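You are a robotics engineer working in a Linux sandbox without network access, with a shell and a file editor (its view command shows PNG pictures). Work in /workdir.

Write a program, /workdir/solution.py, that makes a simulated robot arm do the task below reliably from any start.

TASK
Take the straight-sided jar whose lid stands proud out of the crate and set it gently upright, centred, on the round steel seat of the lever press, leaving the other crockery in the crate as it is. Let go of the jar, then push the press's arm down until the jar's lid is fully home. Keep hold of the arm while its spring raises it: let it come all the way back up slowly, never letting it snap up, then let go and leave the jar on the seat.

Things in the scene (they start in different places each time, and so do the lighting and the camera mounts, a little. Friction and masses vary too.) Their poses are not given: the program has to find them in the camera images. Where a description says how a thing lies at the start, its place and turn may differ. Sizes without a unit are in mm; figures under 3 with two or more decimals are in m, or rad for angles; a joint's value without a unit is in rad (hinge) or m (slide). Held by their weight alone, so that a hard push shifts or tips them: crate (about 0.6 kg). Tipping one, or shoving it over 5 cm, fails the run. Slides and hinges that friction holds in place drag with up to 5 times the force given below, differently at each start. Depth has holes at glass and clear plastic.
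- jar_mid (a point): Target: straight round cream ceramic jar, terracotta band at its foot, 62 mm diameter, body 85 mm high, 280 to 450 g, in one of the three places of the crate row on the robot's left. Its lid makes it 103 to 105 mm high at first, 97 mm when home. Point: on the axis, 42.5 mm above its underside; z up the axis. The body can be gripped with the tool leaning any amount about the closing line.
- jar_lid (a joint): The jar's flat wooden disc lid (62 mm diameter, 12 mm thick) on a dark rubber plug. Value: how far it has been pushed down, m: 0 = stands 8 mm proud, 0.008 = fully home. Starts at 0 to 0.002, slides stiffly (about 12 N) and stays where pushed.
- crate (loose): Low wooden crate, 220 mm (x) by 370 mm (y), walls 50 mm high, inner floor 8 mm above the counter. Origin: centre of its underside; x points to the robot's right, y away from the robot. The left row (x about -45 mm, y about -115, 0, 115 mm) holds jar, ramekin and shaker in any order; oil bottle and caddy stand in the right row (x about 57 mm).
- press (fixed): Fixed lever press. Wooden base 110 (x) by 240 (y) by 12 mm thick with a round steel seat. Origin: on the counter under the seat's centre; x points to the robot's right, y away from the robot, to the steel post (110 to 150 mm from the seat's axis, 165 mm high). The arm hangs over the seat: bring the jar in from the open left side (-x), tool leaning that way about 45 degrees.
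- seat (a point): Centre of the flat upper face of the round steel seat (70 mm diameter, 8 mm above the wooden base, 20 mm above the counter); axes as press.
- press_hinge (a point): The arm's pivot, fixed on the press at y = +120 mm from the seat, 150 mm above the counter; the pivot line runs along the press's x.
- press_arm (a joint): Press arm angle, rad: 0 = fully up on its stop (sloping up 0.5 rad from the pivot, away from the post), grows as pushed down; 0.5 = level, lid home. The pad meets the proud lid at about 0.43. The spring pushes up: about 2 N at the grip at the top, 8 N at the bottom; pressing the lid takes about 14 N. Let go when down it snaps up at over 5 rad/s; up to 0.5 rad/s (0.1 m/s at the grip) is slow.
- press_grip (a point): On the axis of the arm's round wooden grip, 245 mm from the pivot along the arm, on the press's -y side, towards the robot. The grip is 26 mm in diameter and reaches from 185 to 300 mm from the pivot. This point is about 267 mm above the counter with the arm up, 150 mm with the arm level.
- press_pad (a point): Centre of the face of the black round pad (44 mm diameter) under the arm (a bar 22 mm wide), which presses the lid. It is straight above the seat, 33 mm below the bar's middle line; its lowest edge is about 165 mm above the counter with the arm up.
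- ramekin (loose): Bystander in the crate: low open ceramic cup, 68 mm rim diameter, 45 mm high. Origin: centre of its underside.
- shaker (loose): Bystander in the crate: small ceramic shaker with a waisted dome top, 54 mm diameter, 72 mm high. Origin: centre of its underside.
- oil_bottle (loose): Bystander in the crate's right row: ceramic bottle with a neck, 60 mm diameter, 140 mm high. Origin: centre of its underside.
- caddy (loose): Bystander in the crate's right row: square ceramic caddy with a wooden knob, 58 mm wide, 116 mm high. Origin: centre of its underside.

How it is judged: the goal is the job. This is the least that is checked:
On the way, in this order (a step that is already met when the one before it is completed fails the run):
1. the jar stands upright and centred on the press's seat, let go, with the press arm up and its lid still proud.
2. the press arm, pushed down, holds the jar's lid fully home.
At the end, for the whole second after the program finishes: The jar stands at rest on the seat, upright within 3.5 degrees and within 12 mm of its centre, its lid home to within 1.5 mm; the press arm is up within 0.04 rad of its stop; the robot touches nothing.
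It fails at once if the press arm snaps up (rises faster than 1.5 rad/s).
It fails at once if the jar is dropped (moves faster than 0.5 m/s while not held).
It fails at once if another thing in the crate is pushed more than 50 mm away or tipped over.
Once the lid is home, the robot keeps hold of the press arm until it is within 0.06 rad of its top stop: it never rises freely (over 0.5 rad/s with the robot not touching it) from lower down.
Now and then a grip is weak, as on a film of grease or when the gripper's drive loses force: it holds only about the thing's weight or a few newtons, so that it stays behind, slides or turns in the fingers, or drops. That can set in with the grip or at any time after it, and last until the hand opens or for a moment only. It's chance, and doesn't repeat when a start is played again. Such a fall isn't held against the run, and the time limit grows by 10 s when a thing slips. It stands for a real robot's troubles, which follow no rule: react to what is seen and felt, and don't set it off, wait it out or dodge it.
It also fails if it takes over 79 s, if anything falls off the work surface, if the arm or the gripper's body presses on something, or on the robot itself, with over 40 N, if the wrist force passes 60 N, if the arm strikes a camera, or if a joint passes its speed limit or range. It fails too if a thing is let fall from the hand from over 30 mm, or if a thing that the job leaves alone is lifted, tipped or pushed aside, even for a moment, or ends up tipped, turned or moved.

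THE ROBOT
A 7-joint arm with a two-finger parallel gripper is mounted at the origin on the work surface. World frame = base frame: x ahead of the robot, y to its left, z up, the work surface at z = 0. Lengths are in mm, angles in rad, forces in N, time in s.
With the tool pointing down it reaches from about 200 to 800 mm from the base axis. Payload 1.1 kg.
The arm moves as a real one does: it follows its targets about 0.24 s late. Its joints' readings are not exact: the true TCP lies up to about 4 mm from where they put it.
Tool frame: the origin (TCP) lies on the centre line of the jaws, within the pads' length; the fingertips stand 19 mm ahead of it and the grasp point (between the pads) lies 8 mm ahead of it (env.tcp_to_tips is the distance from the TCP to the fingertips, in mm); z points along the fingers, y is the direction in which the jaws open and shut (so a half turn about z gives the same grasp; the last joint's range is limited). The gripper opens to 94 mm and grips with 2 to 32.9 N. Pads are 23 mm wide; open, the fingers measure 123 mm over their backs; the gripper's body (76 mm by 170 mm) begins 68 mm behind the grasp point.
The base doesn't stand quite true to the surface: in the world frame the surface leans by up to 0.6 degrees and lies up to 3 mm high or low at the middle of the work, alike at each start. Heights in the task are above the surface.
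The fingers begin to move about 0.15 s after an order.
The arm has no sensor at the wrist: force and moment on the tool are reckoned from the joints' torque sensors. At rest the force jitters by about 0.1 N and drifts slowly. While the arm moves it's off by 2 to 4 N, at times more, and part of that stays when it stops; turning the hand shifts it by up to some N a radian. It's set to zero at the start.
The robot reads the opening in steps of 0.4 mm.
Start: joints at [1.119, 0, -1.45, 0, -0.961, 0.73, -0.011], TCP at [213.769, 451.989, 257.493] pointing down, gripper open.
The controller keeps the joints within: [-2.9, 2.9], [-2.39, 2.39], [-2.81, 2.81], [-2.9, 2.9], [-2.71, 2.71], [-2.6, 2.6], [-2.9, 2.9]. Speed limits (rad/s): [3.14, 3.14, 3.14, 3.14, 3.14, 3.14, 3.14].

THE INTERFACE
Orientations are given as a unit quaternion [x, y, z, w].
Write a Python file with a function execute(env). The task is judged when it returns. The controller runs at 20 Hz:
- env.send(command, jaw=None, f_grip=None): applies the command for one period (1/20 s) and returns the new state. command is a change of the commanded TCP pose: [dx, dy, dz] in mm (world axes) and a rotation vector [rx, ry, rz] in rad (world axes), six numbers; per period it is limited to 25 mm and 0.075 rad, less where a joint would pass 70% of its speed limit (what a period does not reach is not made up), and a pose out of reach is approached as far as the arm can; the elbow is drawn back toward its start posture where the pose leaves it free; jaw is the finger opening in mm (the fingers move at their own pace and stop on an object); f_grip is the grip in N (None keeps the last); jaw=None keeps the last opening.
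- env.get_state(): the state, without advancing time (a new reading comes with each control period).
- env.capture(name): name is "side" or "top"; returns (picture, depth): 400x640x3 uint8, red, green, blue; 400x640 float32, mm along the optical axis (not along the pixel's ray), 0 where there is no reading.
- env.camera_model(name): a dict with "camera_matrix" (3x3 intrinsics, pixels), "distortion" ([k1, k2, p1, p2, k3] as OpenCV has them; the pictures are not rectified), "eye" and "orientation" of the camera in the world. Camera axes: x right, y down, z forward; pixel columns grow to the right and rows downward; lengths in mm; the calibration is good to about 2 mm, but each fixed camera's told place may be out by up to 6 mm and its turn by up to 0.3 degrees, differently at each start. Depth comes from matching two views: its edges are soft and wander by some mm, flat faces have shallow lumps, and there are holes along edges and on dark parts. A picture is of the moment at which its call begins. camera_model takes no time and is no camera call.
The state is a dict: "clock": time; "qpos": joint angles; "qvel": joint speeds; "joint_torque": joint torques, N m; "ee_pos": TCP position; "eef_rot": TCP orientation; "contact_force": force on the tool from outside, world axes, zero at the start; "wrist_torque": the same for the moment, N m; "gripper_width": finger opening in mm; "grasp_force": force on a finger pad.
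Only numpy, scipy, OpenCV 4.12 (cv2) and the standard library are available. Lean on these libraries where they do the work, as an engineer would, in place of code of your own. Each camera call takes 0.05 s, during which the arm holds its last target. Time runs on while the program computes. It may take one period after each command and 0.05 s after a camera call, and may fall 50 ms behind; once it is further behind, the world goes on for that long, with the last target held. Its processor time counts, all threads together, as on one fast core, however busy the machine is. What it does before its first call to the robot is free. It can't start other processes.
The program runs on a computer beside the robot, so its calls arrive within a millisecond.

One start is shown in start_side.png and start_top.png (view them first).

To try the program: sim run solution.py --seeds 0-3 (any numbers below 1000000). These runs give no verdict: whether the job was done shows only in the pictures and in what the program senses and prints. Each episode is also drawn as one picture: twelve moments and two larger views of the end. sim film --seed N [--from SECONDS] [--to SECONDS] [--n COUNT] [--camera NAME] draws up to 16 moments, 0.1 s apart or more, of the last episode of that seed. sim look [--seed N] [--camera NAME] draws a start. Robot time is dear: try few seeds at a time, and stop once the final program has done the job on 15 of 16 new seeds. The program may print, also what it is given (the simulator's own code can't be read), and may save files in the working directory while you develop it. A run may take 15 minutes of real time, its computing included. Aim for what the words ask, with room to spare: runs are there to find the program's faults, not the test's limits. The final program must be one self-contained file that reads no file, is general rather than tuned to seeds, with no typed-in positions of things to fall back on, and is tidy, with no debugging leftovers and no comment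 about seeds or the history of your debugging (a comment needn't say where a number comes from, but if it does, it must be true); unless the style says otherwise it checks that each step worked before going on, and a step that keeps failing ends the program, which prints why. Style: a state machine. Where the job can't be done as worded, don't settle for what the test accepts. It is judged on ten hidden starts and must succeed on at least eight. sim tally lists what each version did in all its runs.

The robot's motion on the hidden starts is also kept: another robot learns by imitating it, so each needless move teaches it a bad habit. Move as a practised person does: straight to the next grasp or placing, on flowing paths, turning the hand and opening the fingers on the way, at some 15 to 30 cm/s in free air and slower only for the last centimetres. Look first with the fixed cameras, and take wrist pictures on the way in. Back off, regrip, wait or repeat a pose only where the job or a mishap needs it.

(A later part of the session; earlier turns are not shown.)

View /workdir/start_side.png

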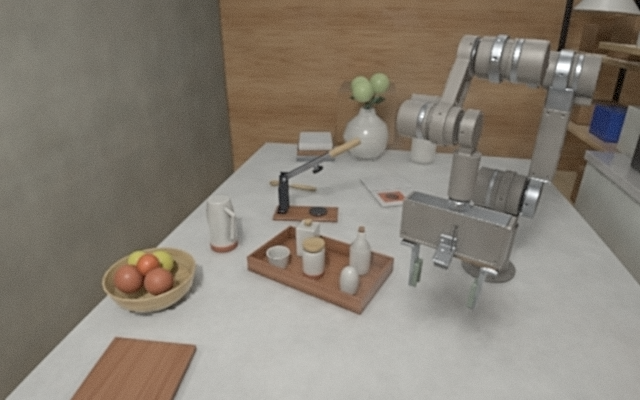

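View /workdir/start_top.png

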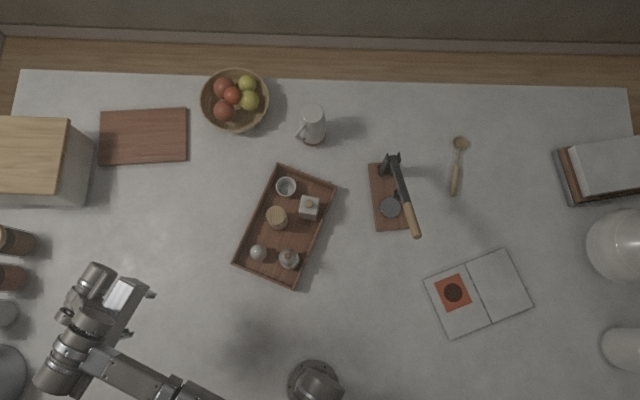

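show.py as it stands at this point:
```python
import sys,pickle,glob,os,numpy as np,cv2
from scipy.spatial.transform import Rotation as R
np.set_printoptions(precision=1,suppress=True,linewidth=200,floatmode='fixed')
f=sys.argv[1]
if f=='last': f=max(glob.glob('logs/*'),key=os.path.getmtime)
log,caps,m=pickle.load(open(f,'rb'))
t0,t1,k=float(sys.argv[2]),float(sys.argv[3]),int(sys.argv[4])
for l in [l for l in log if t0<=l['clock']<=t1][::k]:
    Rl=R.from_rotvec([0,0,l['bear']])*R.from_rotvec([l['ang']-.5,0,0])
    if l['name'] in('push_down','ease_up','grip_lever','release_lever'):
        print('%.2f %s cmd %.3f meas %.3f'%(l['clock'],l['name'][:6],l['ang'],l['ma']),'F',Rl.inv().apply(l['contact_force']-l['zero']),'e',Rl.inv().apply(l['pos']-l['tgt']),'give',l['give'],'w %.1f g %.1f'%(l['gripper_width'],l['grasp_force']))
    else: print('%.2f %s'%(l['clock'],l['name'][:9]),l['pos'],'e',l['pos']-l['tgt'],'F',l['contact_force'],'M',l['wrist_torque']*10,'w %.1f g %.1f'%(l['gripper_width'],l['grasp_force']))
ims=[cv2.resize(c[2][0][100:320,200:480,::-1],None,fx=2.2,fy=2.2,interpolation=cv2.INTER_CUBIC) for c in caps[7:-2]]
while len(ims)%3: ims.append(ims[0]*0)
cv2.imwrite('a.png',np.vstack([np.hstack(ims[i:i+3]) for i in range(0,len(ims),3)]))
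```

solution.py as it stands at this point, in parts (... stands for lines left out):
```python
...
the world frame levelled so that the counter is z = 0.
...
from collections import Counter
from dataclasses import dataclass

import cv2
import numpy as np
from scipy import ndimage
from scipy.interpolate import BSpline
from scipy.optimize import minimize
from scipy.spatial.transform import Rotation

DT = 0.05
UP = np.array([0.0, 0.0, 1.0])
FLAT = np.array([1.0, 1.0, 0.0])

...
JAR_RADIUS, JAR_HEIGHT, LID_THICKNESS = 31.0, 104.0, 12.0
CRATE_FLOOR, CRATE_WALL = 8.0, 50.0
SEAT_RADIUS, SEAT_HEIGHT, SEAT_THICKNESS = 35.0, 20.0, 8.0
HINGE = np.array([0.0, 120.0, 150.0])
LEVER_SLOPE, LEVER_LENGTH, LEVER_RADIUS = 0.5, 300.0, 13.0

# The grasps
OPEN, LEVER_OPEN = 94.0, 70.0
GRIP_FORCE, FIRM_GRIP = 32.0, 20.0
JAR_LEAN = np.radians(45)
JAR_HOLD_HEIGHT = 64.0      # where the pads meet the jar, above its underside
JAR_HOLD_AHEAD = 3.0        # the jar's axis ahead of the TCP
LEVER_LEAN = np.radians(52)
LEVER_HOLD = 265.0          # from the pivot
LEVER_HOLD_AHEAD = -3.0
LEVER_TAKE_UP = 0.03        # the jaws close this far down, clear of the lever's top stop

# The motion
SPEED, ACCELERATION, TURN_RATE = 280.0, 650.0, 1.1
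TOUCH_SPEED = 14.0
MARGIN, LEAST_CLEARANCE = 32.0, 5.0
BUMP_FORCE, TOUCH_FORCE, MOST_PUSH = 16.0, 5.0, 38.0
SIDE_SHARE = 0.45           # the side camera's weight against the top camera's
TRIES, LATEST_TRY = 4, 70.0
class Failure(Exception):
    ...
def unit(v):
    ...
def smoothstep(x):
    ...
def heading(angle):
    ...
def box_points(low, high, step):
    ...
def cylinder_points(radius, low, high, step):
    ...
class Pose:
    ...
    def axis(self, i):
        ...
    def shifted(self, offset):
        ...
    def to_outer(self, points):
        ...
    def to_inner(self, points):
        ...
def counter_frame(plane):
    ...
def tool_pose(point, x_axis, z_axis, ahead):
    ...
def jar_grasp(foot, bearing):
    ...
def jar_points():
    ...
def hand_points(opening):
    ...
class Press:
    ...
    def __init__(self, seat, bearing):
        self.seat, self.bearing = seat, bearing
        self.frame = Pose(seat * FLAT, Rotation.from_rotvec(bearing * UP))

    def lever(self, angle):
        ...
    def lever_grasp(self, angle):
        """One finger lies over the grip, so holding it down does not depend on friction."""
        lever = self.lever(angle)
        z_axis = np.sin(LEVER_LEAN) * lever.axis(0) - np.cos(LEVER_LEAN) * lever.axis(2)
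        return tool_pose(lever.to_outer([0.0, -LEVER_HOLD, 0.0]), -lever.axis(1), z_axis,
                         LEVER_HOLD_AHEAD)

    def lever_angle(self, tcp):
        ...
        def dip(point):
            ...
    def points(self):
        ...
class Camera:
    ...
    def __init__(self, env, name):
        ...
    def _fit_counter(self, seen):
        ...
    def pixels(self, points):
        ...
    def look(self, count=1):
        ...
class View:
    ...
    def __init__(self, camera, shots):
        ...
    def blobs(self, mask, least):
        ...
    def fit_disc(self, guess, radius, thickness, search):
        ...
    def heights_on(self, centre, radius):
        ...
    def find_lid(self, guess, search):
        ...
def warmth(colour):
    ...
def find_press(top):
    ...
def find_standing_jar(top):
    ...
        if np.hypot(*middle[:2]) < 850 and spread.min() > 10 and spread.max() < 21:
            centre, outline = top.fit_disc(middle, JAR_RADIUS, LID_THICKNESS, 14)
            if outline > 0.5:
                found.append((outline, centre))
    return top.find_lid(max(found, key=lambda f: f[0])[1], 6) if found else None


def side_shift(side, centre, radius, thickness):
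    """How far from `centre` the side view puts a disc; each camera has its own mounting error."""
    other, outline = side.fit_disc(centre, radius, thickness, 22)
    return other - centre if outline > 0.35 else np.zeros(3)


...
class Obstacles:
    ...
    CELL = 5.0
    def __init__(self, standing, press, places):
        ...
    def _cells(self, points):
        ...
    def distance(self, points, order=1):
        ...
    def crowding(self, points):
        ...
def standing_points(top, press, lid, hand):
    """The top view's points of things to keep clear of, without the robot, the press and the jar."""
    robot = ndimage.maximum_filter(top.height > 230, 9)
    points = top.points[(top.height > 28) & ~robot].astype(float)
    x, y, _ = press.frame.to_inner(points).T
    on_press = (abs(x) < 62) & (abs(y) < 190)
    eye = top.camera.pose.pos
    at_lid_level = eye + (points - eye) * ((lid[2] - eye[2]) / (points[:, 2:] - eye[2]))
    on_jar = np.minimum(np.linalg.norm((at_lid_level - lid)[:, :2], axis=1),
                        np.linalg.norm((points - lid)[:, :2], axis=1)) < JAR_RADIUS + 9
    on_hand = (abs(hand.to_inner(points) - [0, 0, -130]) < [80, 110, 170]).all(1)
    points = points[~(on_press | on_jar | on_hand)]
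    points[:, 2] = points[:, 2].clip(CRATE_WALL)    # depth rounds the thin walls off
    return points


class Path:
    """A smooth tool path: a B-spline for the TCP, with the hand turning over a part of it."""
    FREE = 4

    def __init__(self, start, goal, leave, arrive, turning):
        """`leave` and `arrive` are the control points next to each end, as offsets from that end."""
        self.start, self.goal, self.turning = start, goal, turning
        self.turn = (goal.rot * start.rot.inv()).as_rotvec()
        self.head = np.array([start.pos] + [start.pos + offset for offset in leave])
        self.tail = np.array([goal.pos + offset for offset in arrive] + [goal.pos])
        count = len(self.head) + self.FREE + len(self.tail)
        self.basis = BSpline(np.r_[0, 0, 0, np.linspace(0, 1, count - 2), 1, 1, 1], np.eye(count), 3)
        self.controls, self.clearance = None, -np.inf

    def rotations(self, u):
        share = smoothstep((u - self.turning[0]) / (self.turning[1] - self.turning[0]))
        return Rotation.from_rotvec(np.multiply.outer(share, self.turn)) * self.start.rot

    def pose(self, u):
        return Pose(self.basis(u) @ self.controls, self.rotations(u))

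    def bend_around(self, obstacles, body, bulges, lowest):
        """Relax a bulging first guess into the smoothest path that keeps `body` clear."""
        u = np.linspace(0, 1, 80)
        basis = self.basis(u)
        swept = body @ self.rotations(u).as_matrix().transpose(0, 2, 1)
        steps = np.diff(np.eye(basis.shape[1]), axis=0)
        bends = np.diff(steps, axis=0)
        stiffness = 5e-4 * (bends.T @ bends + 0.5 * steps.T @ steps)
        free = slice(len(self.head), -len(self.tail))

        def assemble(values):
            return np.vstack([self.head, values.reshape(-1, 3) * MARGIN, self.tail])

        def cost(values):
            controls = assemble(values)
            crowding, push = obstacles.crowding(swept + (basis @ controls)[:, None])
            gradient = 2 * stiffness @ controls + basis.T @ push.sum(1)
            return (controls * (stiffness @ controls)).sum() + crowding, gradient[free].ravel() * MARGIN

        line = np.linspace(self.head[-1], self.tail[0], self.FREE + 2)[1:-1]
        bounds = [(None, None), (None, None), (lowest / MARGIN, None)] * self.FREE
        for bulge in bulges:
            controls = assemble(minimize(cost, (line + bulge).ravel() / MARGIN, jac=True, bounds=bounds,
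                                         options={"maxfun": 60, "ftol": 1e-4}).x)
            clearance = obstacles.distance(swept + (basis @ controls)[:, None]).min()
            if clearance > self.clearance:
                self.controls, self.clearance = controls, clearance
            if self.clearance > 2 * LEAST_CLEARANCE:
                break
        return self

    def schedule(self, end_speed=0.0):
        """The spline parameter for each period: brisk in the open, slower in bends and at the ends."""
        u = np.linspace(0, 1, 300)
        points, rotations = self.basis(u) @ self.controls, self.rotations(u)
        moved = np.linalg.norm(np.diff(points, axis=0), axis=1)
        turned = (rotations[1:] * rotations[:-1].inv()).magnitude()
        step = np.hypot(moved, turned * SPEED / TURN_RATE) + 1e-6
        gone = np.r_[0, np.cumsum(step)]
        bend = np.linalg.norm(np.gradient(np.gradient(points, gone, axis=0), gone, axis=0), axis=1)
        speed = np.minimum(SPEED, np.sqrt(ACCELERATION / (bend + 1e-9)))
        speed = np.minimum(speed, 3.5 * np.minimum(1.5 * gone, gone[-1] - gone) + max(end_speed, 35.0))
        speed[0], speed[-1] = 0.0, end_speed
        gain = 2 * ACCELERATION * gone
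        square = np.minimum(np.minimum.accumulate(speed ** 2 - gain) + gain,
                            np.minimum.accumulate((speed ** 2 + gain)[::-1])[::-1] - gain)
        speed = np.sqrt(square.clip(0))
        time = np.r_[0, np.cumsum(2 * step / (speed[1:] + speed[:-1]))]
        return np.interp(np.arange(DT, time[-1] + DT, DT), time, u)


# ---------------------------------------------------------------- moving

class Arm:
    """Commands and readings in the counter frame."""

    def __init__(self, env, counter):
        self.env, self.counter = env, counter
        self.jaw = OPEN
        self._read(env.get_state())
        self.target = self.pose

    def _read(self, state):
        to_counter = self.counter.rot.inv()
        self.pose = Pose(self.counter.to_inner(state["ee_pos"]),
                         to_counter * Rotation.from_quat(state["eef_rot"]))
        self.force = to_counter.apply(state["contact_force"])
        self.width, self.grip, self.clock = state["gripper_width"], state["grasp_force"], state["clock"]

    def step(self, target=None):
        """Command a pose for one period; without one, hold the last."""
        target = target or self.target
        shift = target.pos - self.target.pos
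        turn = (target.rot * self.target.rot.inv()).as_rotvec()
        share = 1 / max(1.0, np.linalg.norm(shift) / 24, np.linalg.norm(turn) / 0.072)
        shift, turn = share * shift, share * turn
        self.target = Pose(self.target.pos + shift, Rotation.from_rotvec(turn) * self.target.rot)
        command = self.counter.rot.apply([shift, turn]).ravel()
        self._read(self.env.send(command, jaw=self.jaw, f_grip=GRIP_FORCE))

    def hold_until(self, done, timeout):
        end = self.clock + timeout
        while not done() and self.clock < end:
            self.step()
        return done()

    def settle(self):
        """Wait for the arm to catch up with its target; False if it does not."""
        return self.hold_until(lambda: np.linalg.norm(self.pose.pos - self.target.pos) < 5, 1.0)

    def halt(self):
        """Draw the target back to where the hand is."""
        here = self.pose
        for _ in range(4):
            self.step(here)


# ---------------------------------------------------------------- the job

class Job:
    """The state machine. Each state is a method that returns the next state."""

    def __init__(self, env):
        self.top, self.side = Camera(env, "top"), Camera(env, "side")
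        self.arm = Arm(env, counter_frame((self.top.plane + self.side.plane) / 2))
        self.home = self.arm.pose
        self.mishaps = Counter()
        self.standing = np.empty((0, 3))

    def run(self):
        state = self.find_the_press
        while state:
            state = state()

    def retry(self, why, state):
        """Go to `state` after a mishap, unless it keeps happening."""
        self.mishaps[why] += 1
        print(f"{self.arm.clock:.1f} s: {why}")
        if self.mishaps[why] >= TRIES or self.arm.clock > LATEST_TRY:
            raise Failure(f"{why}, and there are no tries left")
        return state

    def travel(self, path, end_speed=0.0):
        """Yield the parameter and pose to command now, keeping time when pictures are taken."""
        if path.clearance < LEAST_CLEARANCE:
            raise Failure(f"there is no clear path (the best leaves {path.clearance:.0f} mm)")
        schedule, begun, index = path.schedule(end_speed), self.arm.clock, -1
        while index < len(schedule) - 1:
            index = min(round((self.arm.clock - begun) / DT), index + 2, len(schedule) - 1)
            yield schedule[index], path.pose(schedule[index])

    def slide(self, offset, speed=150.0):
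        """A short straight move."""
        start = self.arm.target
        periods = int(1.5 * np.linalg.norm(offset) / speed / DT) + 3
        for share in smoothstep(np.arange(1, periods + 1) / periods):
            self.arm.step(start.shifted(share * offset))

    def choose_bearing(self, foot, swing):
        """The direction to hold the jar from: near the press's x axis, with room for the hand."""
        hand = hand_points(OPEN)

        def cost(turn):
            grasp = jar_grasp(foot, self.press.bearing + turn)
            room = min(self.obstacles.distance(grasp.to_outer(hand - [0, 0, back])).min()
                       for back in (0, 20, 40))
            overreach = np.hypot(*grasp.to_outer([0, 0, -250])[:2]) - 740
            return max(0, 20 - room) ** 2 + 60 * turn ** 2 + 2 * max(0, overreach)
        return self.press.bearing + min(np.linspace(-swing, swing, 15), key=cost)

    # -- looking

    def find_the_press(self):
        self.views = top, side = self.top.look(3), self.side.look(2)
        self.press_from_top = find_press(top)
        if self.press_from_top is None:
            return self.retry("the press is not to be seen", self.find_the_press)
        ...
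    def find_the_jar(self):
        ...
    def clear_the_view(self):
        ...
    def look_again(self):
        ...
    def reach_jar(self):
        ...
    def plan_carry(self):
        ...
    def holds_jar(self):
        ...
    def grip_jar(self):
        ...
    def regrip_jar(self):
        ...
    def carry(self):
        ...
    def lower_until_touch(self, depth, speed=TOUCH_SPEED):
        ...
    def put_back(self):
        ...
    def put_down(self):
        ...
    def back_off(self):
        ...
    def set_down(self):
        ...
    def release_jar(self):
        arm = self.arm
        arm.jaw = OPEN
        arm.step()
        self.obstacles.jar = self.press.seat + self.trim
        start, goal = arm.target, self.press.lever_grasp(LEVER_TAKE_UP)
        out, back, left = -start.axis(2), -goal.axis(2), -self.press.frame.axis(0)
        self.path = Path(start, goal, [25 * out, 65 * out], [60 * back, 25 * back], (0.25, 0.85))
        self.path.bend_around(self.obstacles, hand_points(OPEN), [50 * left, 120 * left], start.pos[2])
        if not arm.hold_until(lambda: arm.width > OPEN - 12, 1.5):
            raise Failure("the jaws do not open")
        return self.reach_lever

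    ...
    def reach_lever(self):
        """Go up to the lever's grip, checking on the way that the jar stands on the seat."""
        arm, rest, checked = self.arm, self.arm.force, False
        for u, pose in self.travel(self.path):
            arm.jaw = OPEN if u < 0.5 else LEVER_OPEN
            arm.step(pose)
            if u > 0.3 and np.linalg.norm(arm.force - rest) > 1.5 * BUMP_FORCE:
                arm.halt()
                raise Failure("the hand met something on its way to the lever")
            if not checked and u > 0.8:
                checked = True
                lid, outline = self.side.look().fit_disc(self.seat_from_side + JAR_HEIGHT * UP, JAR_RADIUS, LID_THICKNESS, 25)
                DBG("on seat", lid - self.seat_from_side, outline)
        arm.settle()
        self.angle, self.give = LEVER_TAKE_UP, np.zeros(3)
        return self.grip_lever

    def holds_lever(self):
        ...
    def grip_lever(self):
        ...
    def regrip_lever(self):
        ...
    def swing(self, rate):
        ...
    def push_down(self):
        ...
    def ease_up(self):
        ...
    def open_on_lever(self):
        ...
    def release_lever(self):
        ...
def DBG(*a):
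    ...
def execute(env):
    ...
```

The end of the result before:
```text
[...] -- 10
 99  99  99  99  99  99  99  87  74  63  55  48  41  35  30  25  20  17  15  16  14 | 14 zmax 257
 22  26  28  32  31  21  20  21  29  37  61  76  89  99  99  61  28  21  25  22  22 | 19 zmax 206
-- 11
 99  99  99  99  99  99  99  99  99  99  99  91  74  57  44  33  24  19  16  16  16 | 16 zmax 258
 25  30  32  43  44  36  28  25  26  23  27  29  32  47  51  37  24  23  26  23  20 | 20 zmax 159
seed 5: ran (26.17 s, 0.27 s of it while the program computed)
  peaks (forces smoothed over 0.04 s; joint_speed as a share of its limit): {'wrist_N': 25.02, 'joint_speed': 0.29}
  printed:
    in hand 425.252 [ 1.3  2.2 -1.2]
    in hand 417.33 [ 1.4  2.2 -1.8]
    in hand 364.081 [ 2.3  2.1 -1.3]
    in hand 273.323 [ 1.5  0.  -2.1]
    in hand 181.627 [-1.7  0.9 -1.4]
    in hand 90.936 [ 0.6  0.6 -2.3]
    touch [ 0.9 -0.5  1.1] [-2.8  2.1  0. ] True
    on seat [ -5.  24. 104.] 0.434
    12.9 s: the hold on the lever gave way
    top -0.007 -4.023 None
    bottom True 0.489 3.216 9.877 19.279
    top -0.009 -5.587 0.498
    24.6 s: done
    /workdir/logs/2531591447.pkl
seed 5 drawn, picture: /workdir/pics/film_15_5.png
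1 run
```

```bash
cd /workdir; python3 show.py last 12.5 14.2 1; python3 show.py last 17.5 23 3; cat > crop.py <<'E'
import sys,pickle,numpy as np,cv2
from solution import *
rows=[]
for f in sys.argv[1:]:
    log,caps,m=pickle.load(open(f,'rb'))
    sd=[c for c in caps if c[0]=='side']
    class E:
        def camera_model(s,n): return m[n]
        def capture(s,n): return [c for c in caps if c[0]==n][0][2]
    cam=Camera(E(),'side');ct=Camera(E(),'top');p=find_press(View(ct,[c[2] for c in caps if c[0]=='top'][1:4]))
    u,v=cam.pixels(p.seat+60*UP).astype(int)
    ims=[sd[1][2][0],sd[-4][2][0],np.mean([c[2][0] for c in sd[-3:]],0).astype('u1')]
    rows.append(np.hstack([cv2.resize(i[v-36:v+26,u-30:u+24,::-1],None,fx=4,fy=4,interpolation=cv2.INTER_CUBIC) for i in ims]))
while len(rows)%3: rows.append(rows[0]*0)
cv2.imwrite('b.png',np.vstack([np.hstack(rows[i:i+3]) for i in range(0,len(rows),3)]))
E
python3 crop.py logs/*
```

View /workdir/b.png

```text
12.52 push_d cmd 0.469 meas 0.438 F [ 2.1  3.8 12.1] e [2.9 1.4 8.3] give [0.7 0.2 0.0] w 24.2 g 31.8
12.57 push_d cmd 0.472 meas 0.441 F [ 2.5  3.2 12.3] e [2.9 1.4 8.3] give [0.7 0.2 0.0] w 24.2 g 31.8
12.62 push_d cmd 0.476 meas 0.444 F [ 2.8  3.5 13.4] e [2.9 1.4 8.3] give [0.7 0.2 0.0] w 24.2 g 31.8
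12.67 push_d cmd 0.479 meas 0.447 F [ 3.1  3.8 13.0] e [2.9 1.5 8.3] give [0.7 0.2 0.0] w 24.2 g 31.8
12.72 push_d cmd 0.482 meas 0.451 F [ 2.5  3.7 13.2] e [2.9 1.5 8.3] give [0.7 0.2 0.0] w 24.2 g 31.8
12.77 push_d cmd 0.485 meas 0.454 F [ 2.0  3.0 13.2] e [2.9 1.5 8.3] give [0.7 0.2 0.0] w 24.2 g 31.8
12.82 push_d cmd 0.489 meas 0.457 F [ 2.0  2.8 14.0] e [2.9 1.5 8.3] give [0.7 0.2 0.0] w 24.2 g 31.8
12.87 push_d cmd 0.492 meas 0.463 F [-0.2  0.5  8.3] e [2.9 0.3 7.6] give [0.7 0.2 0.0] w 43.9 g 1.8
12.92 ease_u cmd 0.487 meas 0.469 F [-0.3  0.8  7.5] e [ 3.0 -0.7  4.7] give [0.7 0.2 0.0] w 66.2 g 2.0
12.97 ease_u cmd 0.481 meas 0.474 F [-0.2  1.4  6.8] e [ 2.9 -1.0  1.7] give [0.7 0.2 0.0] w 84.4 g 1.9
13.02 ease_u cmd 0.473 meas 0.476 F [ 3.7  1.8 10.6] e [ 2.9 -1.3 -0.9] give [0.7 0.2 0.0] w 94.1 g 2.9
13.07 ease_u cmd 0.464 meas 0.477 F [2.8 1.1 7.3] e [ 2.9 -1.2 -3.4] give [0.7 0.2 0.0] w 94.1 g 2.5
13.12 ease_u cmd 0.454 meas 0.477 F [3.0 0.6 5.7] e [ 2.9 -1.2 -6.1] give [0.7 0.2 0.0] w 94.1 g 2.3
13.17 ease_u cmd 0.443 meas 0.477 F [ 4.9 -0.4  5.5] e [ 2.7 -1.3 -9.0] give [0.7 0.2 0.0] w 94.1 g 3.0
13.22 ease_u cmd 0.431 meas 0.473 F [6.4 0.4 4.7] e [  2.6  -1.4 -11.2] give [0.7 0.2 0.0] w 94.1 g 3.5
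13.27 ease_u cmd 0.417 meas 0.462 F [ 7.5 -0.3  3.8] e [  2.6  -1.2 -12.0] give [0.8 0.2 0.0] w 94.1 g 3.8
13.32 ease_u cmd 0.402 meas 0.449 F [8.8 0.8 4.3] e [  2.4  -0.9 -12.5] give [0.9 0.2 0.0] w 94.1 g 4.7
13.37 ease_u cmd 0.386 meas 0.436 F [11.4 -0.2  3.5] e [  2.2  -0.7 -13.2] give [1.0 0.2 0.0] w 94.1 g 5.5
13.42 ease_u cmd 0.370 meas 0.423 F [14.4 -1.3  3.0] e [  1.9  -0.6 -14.0] give [1.2 0.2 0.0] w 94.1 g 6.5
13.47 ease_u cmd 0.354 meas 0.409 F [16.9 -1.2  3.4] e [  1.6  -0.6 -14.6] give [1.5 0.2 0.0] w 94.1 g 7.6
13.52 ease_u cmd 0.338 meas 0.394 F [19.5 -1.6  2.5] e [  1.1  -0.6 -14.9] give [2.0 0.2 0.0] w 94.1 g 8.7
13.57 ease_u cmd 0.322 meas 0.378 F [22.9 -1.4  3.6] e [  0.6  -0.6 -15.0] give [2.5 0.2 0.0] w 94.1 g 9.9
13.62 ease_u cmd 0.306 meas 0.363 F [22.2 -1.2  4.2] e [  0.1  -0.6 -15.1] give [3.1 0.2 0.0] w 94.1 g 9.3
13.67 ease_u cmd 0.290 meas 0.348 F [21.4 -2.0  3.0] e [ -0.5  -0.7 -15.5] give [3.7 0.2 0.0] w 94.1 g 8.9
13.72 ease_u cmd 0.274 meas 0.334 F [19.4 -3.2  1.9] e [ -1.1  -0.8 -15.9] give [4.2 0.2 0.0] w 94.1 g 8.2
13.77 ease_u cmd 0.258 meas 0.319 F [16.6 -2.4  2.8] e [ -1.6  -0.8 -16.3] give [4.8 0.2 0.0] w 94.1 g 7.4
13.82 ease_u cmd 0.242 meas 0.304 F [14.2 -3.1  2.5] e [ -1.9  -0.9 -16.7] give [5.2 0.2 0.0] w 94.1 g 6.5
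13.87 ease_u cmd 0.226 meas 0.290 F [13.3 -4.7  3.2] e [ -2.2  -0.9 -17.0] give [5.5 0.2 0.0] w 94.1 g 5.6
13.92 ease_u cmd 0.210 meas 0.275 F [10.8 -5.6  3.2] e [ -2.5  -1.0 -17.3] give [5.8 0.2 0.0] w 94.1 g 4.8
13.97 ease_u cmd 0.194 meas 0.260 F [ 9.1 -6.6  3.7] e [ -2.6  -1.0 -17.6] give [6.0 0.2 0.0] w 94.1 g 4.1
14.02 ease_u cmd 0.178 meas 0.245 F [ 7.2 -5.8  3.0] e [ -2.7  -1.0 -17.8] give [6.1 0.1 0.0] w 94.1 g 3.4
14.07 ease_u cmd 0.162 meas 0.229 F [ 6.9 -6.3  1.7] e [ -2.8  -1.0 -18.0] give [6.2 0.1 0.0] w 94.1 g 2.9
14.12 ease_u cmd 0.146 meas 0.214 F [ 4.5 -6.0  1.6] e [ -2.9  -0.6 -18.1] give [6.3 0.0 0.0] w 94.1 g 2.4
14.17 ease_u cmd 0.131 meas 0.198 F [ 4.5 -5.2  0.8] e [ -3.0  -0.1 -17.8] give [ 6.3 -0.0  0.0] w 94.1 g 2.4
17.52 push_d cmd 0.072 meas 0.033 F [ 2.1  7.2 -1.4] e [ 0.8 -0.0 10.2] give [1.0 0.1 0.0] w 24.9 g 31.3
17.67 push_d cmd 0.120 meas 0.055 F [ 2.8  6.0 -1.3] e [ 0.8  0.2 17.3] give [1.0 0.3 0.0] w 24.9 g 31.6
17.82 push_d cmd 0.182 meas 0.092 F [ 2.0  4.8 -1.6] e [ 0.9  0.8 23.8] give [1.0 0.5 0.0] w 24.9 g 31.6
17.97 push_d cmd 0.245 meas 0.143 F [ 1.1  5.5 -0.7] e [ 0.9  1.2 26.9] give [1.0 0.5 0.0] w 24.9 g 31.7
18.12 push_d cmd 0.308 meas 0.201 F [1.8 4.7 0.4] e [ 1.0  1.6 28.3] give [1.0 0.6 0.0] w 24.9 g 31.7
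18.27 push_d cmd 0.358 meas 0.262 F [4.3 6.2 1.1] e [ 1.0  1.6 25.5] give [1.0 0.6 0.0] w 24.9 g 31.8
18.42 push_d cmd 0.392 meas 0.317 F [7.8 8.4 1.9] e [ 0.9  1.3 19.6] give [1.2 0.8 0.0] w 24.9 g 31.9
18.57 push_d cmd 0.414 meas 0.358 F [6.9 8.0 3.3] e [ 0.6  0.9 14.8] give [1.4 1.2 0.0] w 24.9 g 31.9
18.72 push_d cmd 0.429 meas 0.388 F [6.0 7.8 3.4] e [ 0.4  0.6 11.0] give [1.6 1.4 0.0] w 24.9 g 31.8
18.87 push_d cmd 0.440 meas 0.408 F [5.3 7.8 3.6] e [0.3 0.3 8.4] give [1.8 1.7 0.0] w 24.9 g 31.8
19.02 push_d cmd 0.450 meas 0.422 F [4.3 6.2 4.2] e [0.3 0.2 7.2] give [1.8 2.0 0.0] w 24.9 g 31.7
19.17 push_d cmd 0.459 meas 0.434 F [3.5 4.9 4.7] e [0.3 0.1 6.8] give [1.8 2.1 0.0] w 24.9 g 31.7
19.32 push_d cmd 0.469 meas 0.444 F [3.3 5.7 4.7] e [0.4 0.2 6.7] give [1.8 2.1 0.0] w 24.9 g 31.7
19.47 push_d cmd 0.479 meas 0.453 F [1.5 6.3 8.0] e [0.4 0.1 6.9] give [1.8 2.2 0.0] w 24.9 g 31.6
19.62 push_d cmd 0.489 meas 0.458 F [0.4 5.8 9.8] e [0.4 0.1 8.0] give [1.8 2.3 0.0] w 24.6 g 31.5
19.77 push_d cmd 0.498 meas 0.468 F [-0.7  5.7 10.4] e [0.4 0.1 8.0] give [1.8 2.4 0.0] w 24.6 g 31.5
19.92 push_d cmd 0.508 meas 0.477 F [-0.2  4.5 10.2] e [0.4 0.1 8.1] give [1.8 2.4 0.0] w 24.6 g 31.5
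20.07 push_d cmd 0.518 meas 0.486 F [-1.3  3.4 10.2] e [0.4 0.2 8.3] give [1.8 2.4 0.0] w 24.6 g 31.5
20.22 push_d cmd 0.528 meas 0.489 F [-8.9  1.4 19.2] e [ 0.6  0.4 10.1] give [1.7 2.4 0.0] w 24.6 g 31.1
20.37 ease_u cmd 0.509 meas 0.490 F [-10.6  -0.8  23.0] e [1.2 0.4 5.1] give [1.2 2.4 0.0] w 24.6 g 31.1
20.52 ease_u cmd 0.479 meas 0.490 F [-9.1 -0.8 21.8] e [ 1.6  0.4 -2.8] give [0.7 2.4 0.0] w 24.6 g 31.1
20.67 ease_u cmd 0.438 meas 0.477 F [7.6 3.9 4.8] e [  1.6   0.5 -10.2] give [0.7 2.4 0.0] w 24.6 g 32.1
20.82 ease_u cmd 0.390 meas 0.437 F [15.8  4.3  1.9] e [  0.9   0.4 -12.3] give [1.2 2.4 0.0] w 24.6 g 32.6
20.97 ease_u cmd 0.342 meas 0.394 F [15.1  3.0  3.0] e [ -0.2   0.3 -13.7] give [2.4 2.4 0.0] w 24.6 g 32.7
21.12 ease_u cmd 0.294 meas 0.350 F [12.3  3.3  2.3] e [ -1.2   0.1 -14.9] give [3.3 2.4 0.0] w 24.6 g 32.6
21.27 ease_u cmd 0.246 meas 0.306 F [7.3 1.9 3.4] e [ -1.8  -0.1 -15.8] give [3.9 2.4 0.0] w 24.6 g 32.4
21.42 ease_u cmd 0.198 meas 0.260 F [4.2 0.4 2.0] e [ -2.0  -0.3 -16.4] give [4.1 2.4 0.0] w 24.6 g 32.3
21.57 ease_u cmd 0.150 meas 0.213 F [4.7 0.2 0.7] e [ -2.0  -0.5 -16.8] give [4.1 2.4 0.0] w 24.6 g 32.3
21.72 ease_u cmd 0.110 meas 0.168 F [7.9 0.9 0.2] e [ -2.2  -0.8 -15.3] give [4.2 2.4 0.0] w 24.6 g 32.5
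21.87 ease_u cmd 0.084 meas 0.129 F [10.0  1.5  0.7] e [ -2.7  -1.2 -11.9] give [4.7 2.4 0.0] w 24.6 g 32.5
22.02 ease_u cmd 0.066 meas 0.097 F [9.1 0.3 0.5] e [-3.2 -1.6 -8.2] give [5.1 2.4 0.0] w 24.6 g 32.4
22.17 ease_u cmd 0.054 meas 0.075 F [ 5.9  0.1 -0.1] e [-3.5 -1.8 -5.5] give [5.4 2.4 0.0] w 24.6 g 32.3
22.32 ease_u cmd 0.044 meas 0.059 F [ 4.7 -0.7  0.7] e [-3.6 -1.9 -4.1] give [5.5 2.4 0.0] w 24.6 g 32.3
22.47 ease_u cmd 0.033 meas 0.047 F [ 5.5 -1.0  0.7] e [-3.6 -1.9 -3.7] give [5.5 2.4 0.0] w 24.6 g 32.3
22.62 ease_u cmd 0.023 meas 0.036 F [ 4.6 -2.0 -0.1] e [-3.6 -2.0 -3.6] give [5.5 2.4 0.0] w 24.6 g 32.3
22.77 ease_u cmd 0.012 meas 0.026 F [ 3.9 -1.3  0.0] e [-3.7 -2.0 -3.6] give [5.5 2.4 0.0] w 24.6 g 32.2
22.92 ease_u cmd 0.002 meas 0.015 F [ 5.1 -1.3 -0.5] e [-3.7 -2.1 -3.6] give [5.5 2.4 0.0] w 24.6 g 32.2
```

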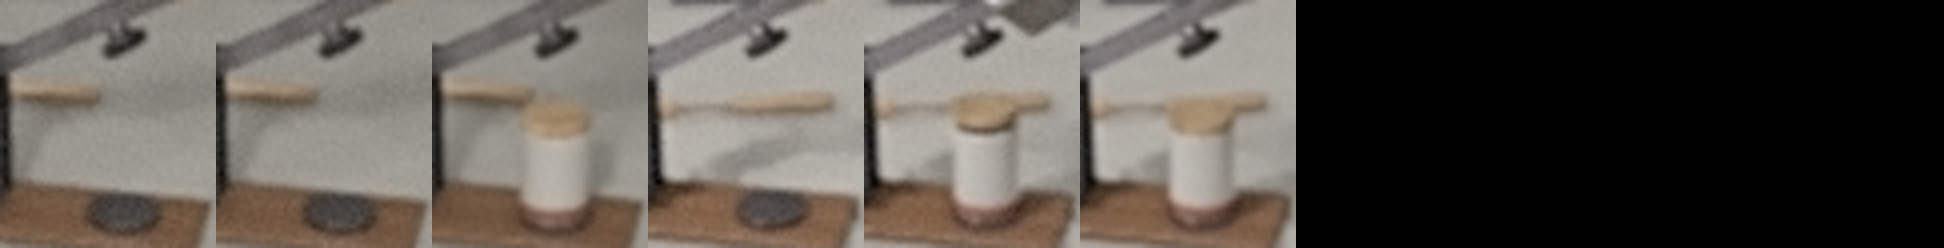

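```bash
cd /workdir; cat > ed.py <<'E'
s=open('solution.py').read()
def rep(a,b):
    global s
    assert s.count(a)==1,a
    s=s.replace(a,b)
rep("import minimize","import least_squares, minimize")
rep("LEVER_LEAN = np.radians(52)","LEVER_LEANS = np.radians([60, 54, 48, 42])     # in order of preference")
rep('''        self.seat, self.bearing = seat, bearing
''','''        self.seat, self.bearing, self.lean = seat, bearing, LEVER_LEANS[0]
''')
rep("np.sin(LEVER_LEAN) * lever.axis(0) - np.cos(LEVER_LEAN)","np.sin(self.lean) * lever.axis(0) - np.cos(self.lean)")
rep('''def side_shift(''','''def jar_offset(side, seat):
    """How far off `seat` the jar stands in the side view: zero if the seat is hidden, None if it is bare."""
    sight = unit((seat - side.camera.pose.pos) * FLAT)
    across, up = np.mgrid[-50:51:2.5, 35:76:3.0]
    at = side.camera.pixels(seat + across[..., None] * np.cross(sight, UP) + up[..., None] * UP)
    points = cv2.remap(side.points, at, None, cv2.INTER_NEAREST).reshape(-1, 3) - seat
    if np.mean(points @ sight < -80) > 0.25:
        return np.zeros(3)
    wall = points[(np.hypot(points[:, 0], points[:, 1]) < 65) & (points[:, 2] > 45), :2]
    if len(wall) < 60:
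        return None
    fit = least_squares(lambda axis: np.linalg.norm(wall - axis, axis=1) - JAR_RADIUS,
                        np.median(wall, 0) + 0.8 * JAR_RADIUS * sight[:2], loss="cauchy", f_scale=3)
    return np.r_[fit.x, 0.0]


def side_shift(''')
rep('''                lid, outline = self.side.look().fit_disc(self.seat_from_side + JAR_HEIGHT * UP, JAR_RADIUS, LID_THICKNESS, 25)
                DBG("on seat", lid - self.seat_from_side, outline)
''','''                offset = jar_offset(self.side.look(), self.seat_from_side)
                DBG("on seat", offset, self.press.lean)
''')
rep('''        start, goal = arm.target, self.press.lever_grasp(LEVER_TAKE_UP)
''','''        self.choose_lean()
        start, goal = arm.target, self.press.lever_grasp(LEVER_TAKE_UP)
''')
rep('''    # -- looking
''','''    def choose_lean(self):
        """Lean the hand on the lever as far as the crate's contents allow with the lever down."""
        for lean in LEVER_LEANS:
            self.press.lean = lean
            hand = self.press.lever_grasp(LEVER_SLOPE + 0.03).to_outer(hand_points(2 * LEVER_RADIUS))
            if self.obstacles.distance(hand).min() > 22:
                return

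    # -- looking
''')
open('solution.py','w').write(s)
E
python3 ed.py; cat solution.py shim.py > devrun.py; sim run devrun.py --seeds 0-2; sim run devrun.py --seeds 6-9
```

```text
seed 0: ran (20.32 s, 0.32 s of it while the program computed)
  peaks (forces smoothed over 0.04 s; joint_speed as a share of its limit): {'wrist_N': 27.46, 'joint_speed': 0.34}
  printed:
    in hand 427.642 [ 9.8  0.3 -2.3]
    in hand 414.867 [ 9.1  2.  -0.2]
    in hand 350.609 [ 9.1  0.  -0.3]
    in hand 263.511 [ 4.8 -1.   0.7]
    in hand 179.591 [3.9 0.  0.5]
    in hand 92.271 [4.  1.  0.1]
    touch [ 1.2 -0.3  0.5] [-2.2  0.8 -0. ] True
    on seat [2.  0.7 0. ] 0.733
    bottom True 0.509 8.367 13.911 23.205
    top 0.012 -5.142 0.497
    18.8 s: done
    /workdir/logs/2586387998.pkl
seed 1: ran (19.19 s, 0.24 s of it while the program computed)
  peaks (forces smoothed over 0.04 s; joint_speed as a share of its limit): {'wrist_N': 34.31, 'joint_speed': 0.3}
  printed:
    in hand 339.864 [-3.5  7.3 -2.4]
    in hand 325.021 [-2.7  8.2 -1.3]
    in hand 268.903 [-2.8  7.1 -1. ]
    in hand 187.63 [-1.9  7.  -0.7]
    in hand 100.308 [-2.6  7.9 -2.2]
    touch [ 0.6 -0.1  0.6] [ 0.3 -2.   0. ] True
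    on seat [-2.6 -0.5  0. ] 0.733
    bottom True 0.501 4.917 11.869 21.777
    top -0.003 -5.295 0.504
    17.6 s: done
    /workdir/logs/2586393623.pkl
seed 2: ran (19.37 s, 0.33 s of it while the program computed)
  peaks (forces smoothed over 0.04 s; joint_speed as a share of its limit): {'wrist_N': 32.01, 'joint_speed': 0.3}
  printed:
    in hand 409.815 [ 2.2 -3.9 -0.9]
    in hand 396.426 [ 1.3 -2.8 -1.4]
    in hand 339.374 [ 2.3 -2.9 -1.5]
    in hand 269.032 [ 3.2 -8.  -1.1]
    in hand 191.815 [ 5.  -7.  -0.1]
    in hand 107.03 [ 5.1 -6.1 -0.5]
    touch [ 0.9 -0.   0.6] [-6.5  6.1  0. ] True
    on seat [ 4.2 -0.1  0. ] 0.733
    bottom True 0.498 7.164 13.759 25.505
    top 0.009 -5.009 0.49
    17.9 s: done
    /workdir/logs/2588584409.pkl
seed 0 drawn, picture: /workdir/pics/film_18_0.png
seed 1 drawn, picture: /workdir/pics/film_18_1.png
seed 2 drawn, picture: /workdir/pics/film_18_2.png
3 run
seed 6: ran (19.71 s, 0.21 s of it while the program computed)
  peaks (forces smoothed over 0.04 s; joint_speed as a share of its limit): {'wrist_N': 29.7, 'joint_speed': 0.32}
  printed:
    in hand 415.315 [-0.7  1.2 -1.6]
    in hand 394.656 [-0.9  1.1 -0.6]
    in hand 323.382 [-0.8  1.  -0.9]
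    in hand 232.546 [ 0.1 -1.  -0.5]
    in hand 139.712 [ 1. -1.  0.]
    touch [ 0.9 -0.5 -0.4] [ 0.4  0.1 -0. ] True
    on seat [3.1 1.1 0. ] 0.733
    bottom True 0.52 7.252 11.359 20.428
    top 0.014 -4.731 0.506
    18.2 s: done
    /workdir/logs/2614185000.pkl
seed 7: ran (23.75 s, 0.4 s of it while the program computed)
  peaks (forces smoothed over 0.04 s; joint_speed as a share of its limit): {'wrist_N': 30.51, 'joint_speed': 0.39}
  printed:
    3.6 s: the jar is slipping
    in hand 431.302 [-2.8  1.3 -0.9]
    in hand 412.386 [-1.8  2.2 -0.7]
    in hand 335.266 [-2.5  0.4 -1.9]
    in hand 241.179 [-0.5  0.2 -1.7]
    in hand 145.237 [-1.4  0.1 -2.3]
    touch [ 1.  -0.3 -0.2] [-0.4 -1.4  0. ] True
    on seat [2.9 2.3 0. ] 0.733
    bottom True 0.515 6.143 11.412 22.474
    top 0.014 -4.704 0.502
    22.2 s: done
    /workdir/logs/2619111288.pkl
seed 8: ran (19.76 s, 0.31 s of it while the program computed)
  peaks (forces smoothed over 0.04 s; joint_speed as a share of its limit): {'wrist_N': 29.81, 'joint_speed': 0.48}
  printed:
    in hand 552.111 [ 3.4  2.6 -2.6]
    in hand 528.95 [ 3.5  3.6 -2.6]
    in hand 448.121 [ 3.2  4.2 -1.2]
    in hand 355.433 [ 1.5  5.2 -2.2]
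    in hand 263.411 [ 1.1  2.  -0.4]
    in hand 169.872 [ 1.6  1.8 -2.2]
    in hand 75.616 [ 1.4  1.8 -1.5]
    touch [ 1.6 -0.4 -0.2] [-0.5  1.4  0. ] True
    on seat [-0.4  2.5  0. ] 0.733
    bottom True 0.525 3.873 8.592 18.204
    top 0.02 -4.767 0.505
    18.3 s: done
    /workdir/logs/2619661560.pkl
seed 9: ran (20.16 s, 0.26 s of it while the program computed)
  peaks (forces smoothed over 0.04 s; joint_speed as a share of its limit): {'wrist_N': 35.32, 'joint_speed': 0.35}
  printed:
    in hand 635.588 [10.5  2.5 -1.9]
    in hand 611.247 [12.4  3.4 -1.4]
    in hand 531.425 [11.6  3.5 -2.6]
    in hand 439.603 [11.3  2.1 -1.2]
    in hand 348.29 [10.4  1.  -1.8]
    in hand 254.615 [ 9.5  0.9 -2.2]
    in hand 160.688 [ 7.5  1.7 -2.3]
    touch [ 2.  -0.3  1.8] [-7.5 -0.3  0. ] True
    on seat [ 4.  -0.4  0. ] 0.733
    bottom True 0.5 8.728 13.293 23.31
    top 0.011 -4.581 0.488
    18.7 s: done
    /workdir/logs/2617988192.pkl
seed 6 drawn, picture: /workdir/pics/film_22_6.png
seed 7 drawn, picture: /workdir/pics/film_22_7.png
seed 8 drawn, picture: /workdir/pics/film_22_8.png
seed 9 drawn, picture: /workdir/pics/film_22_9.png
4 run
```

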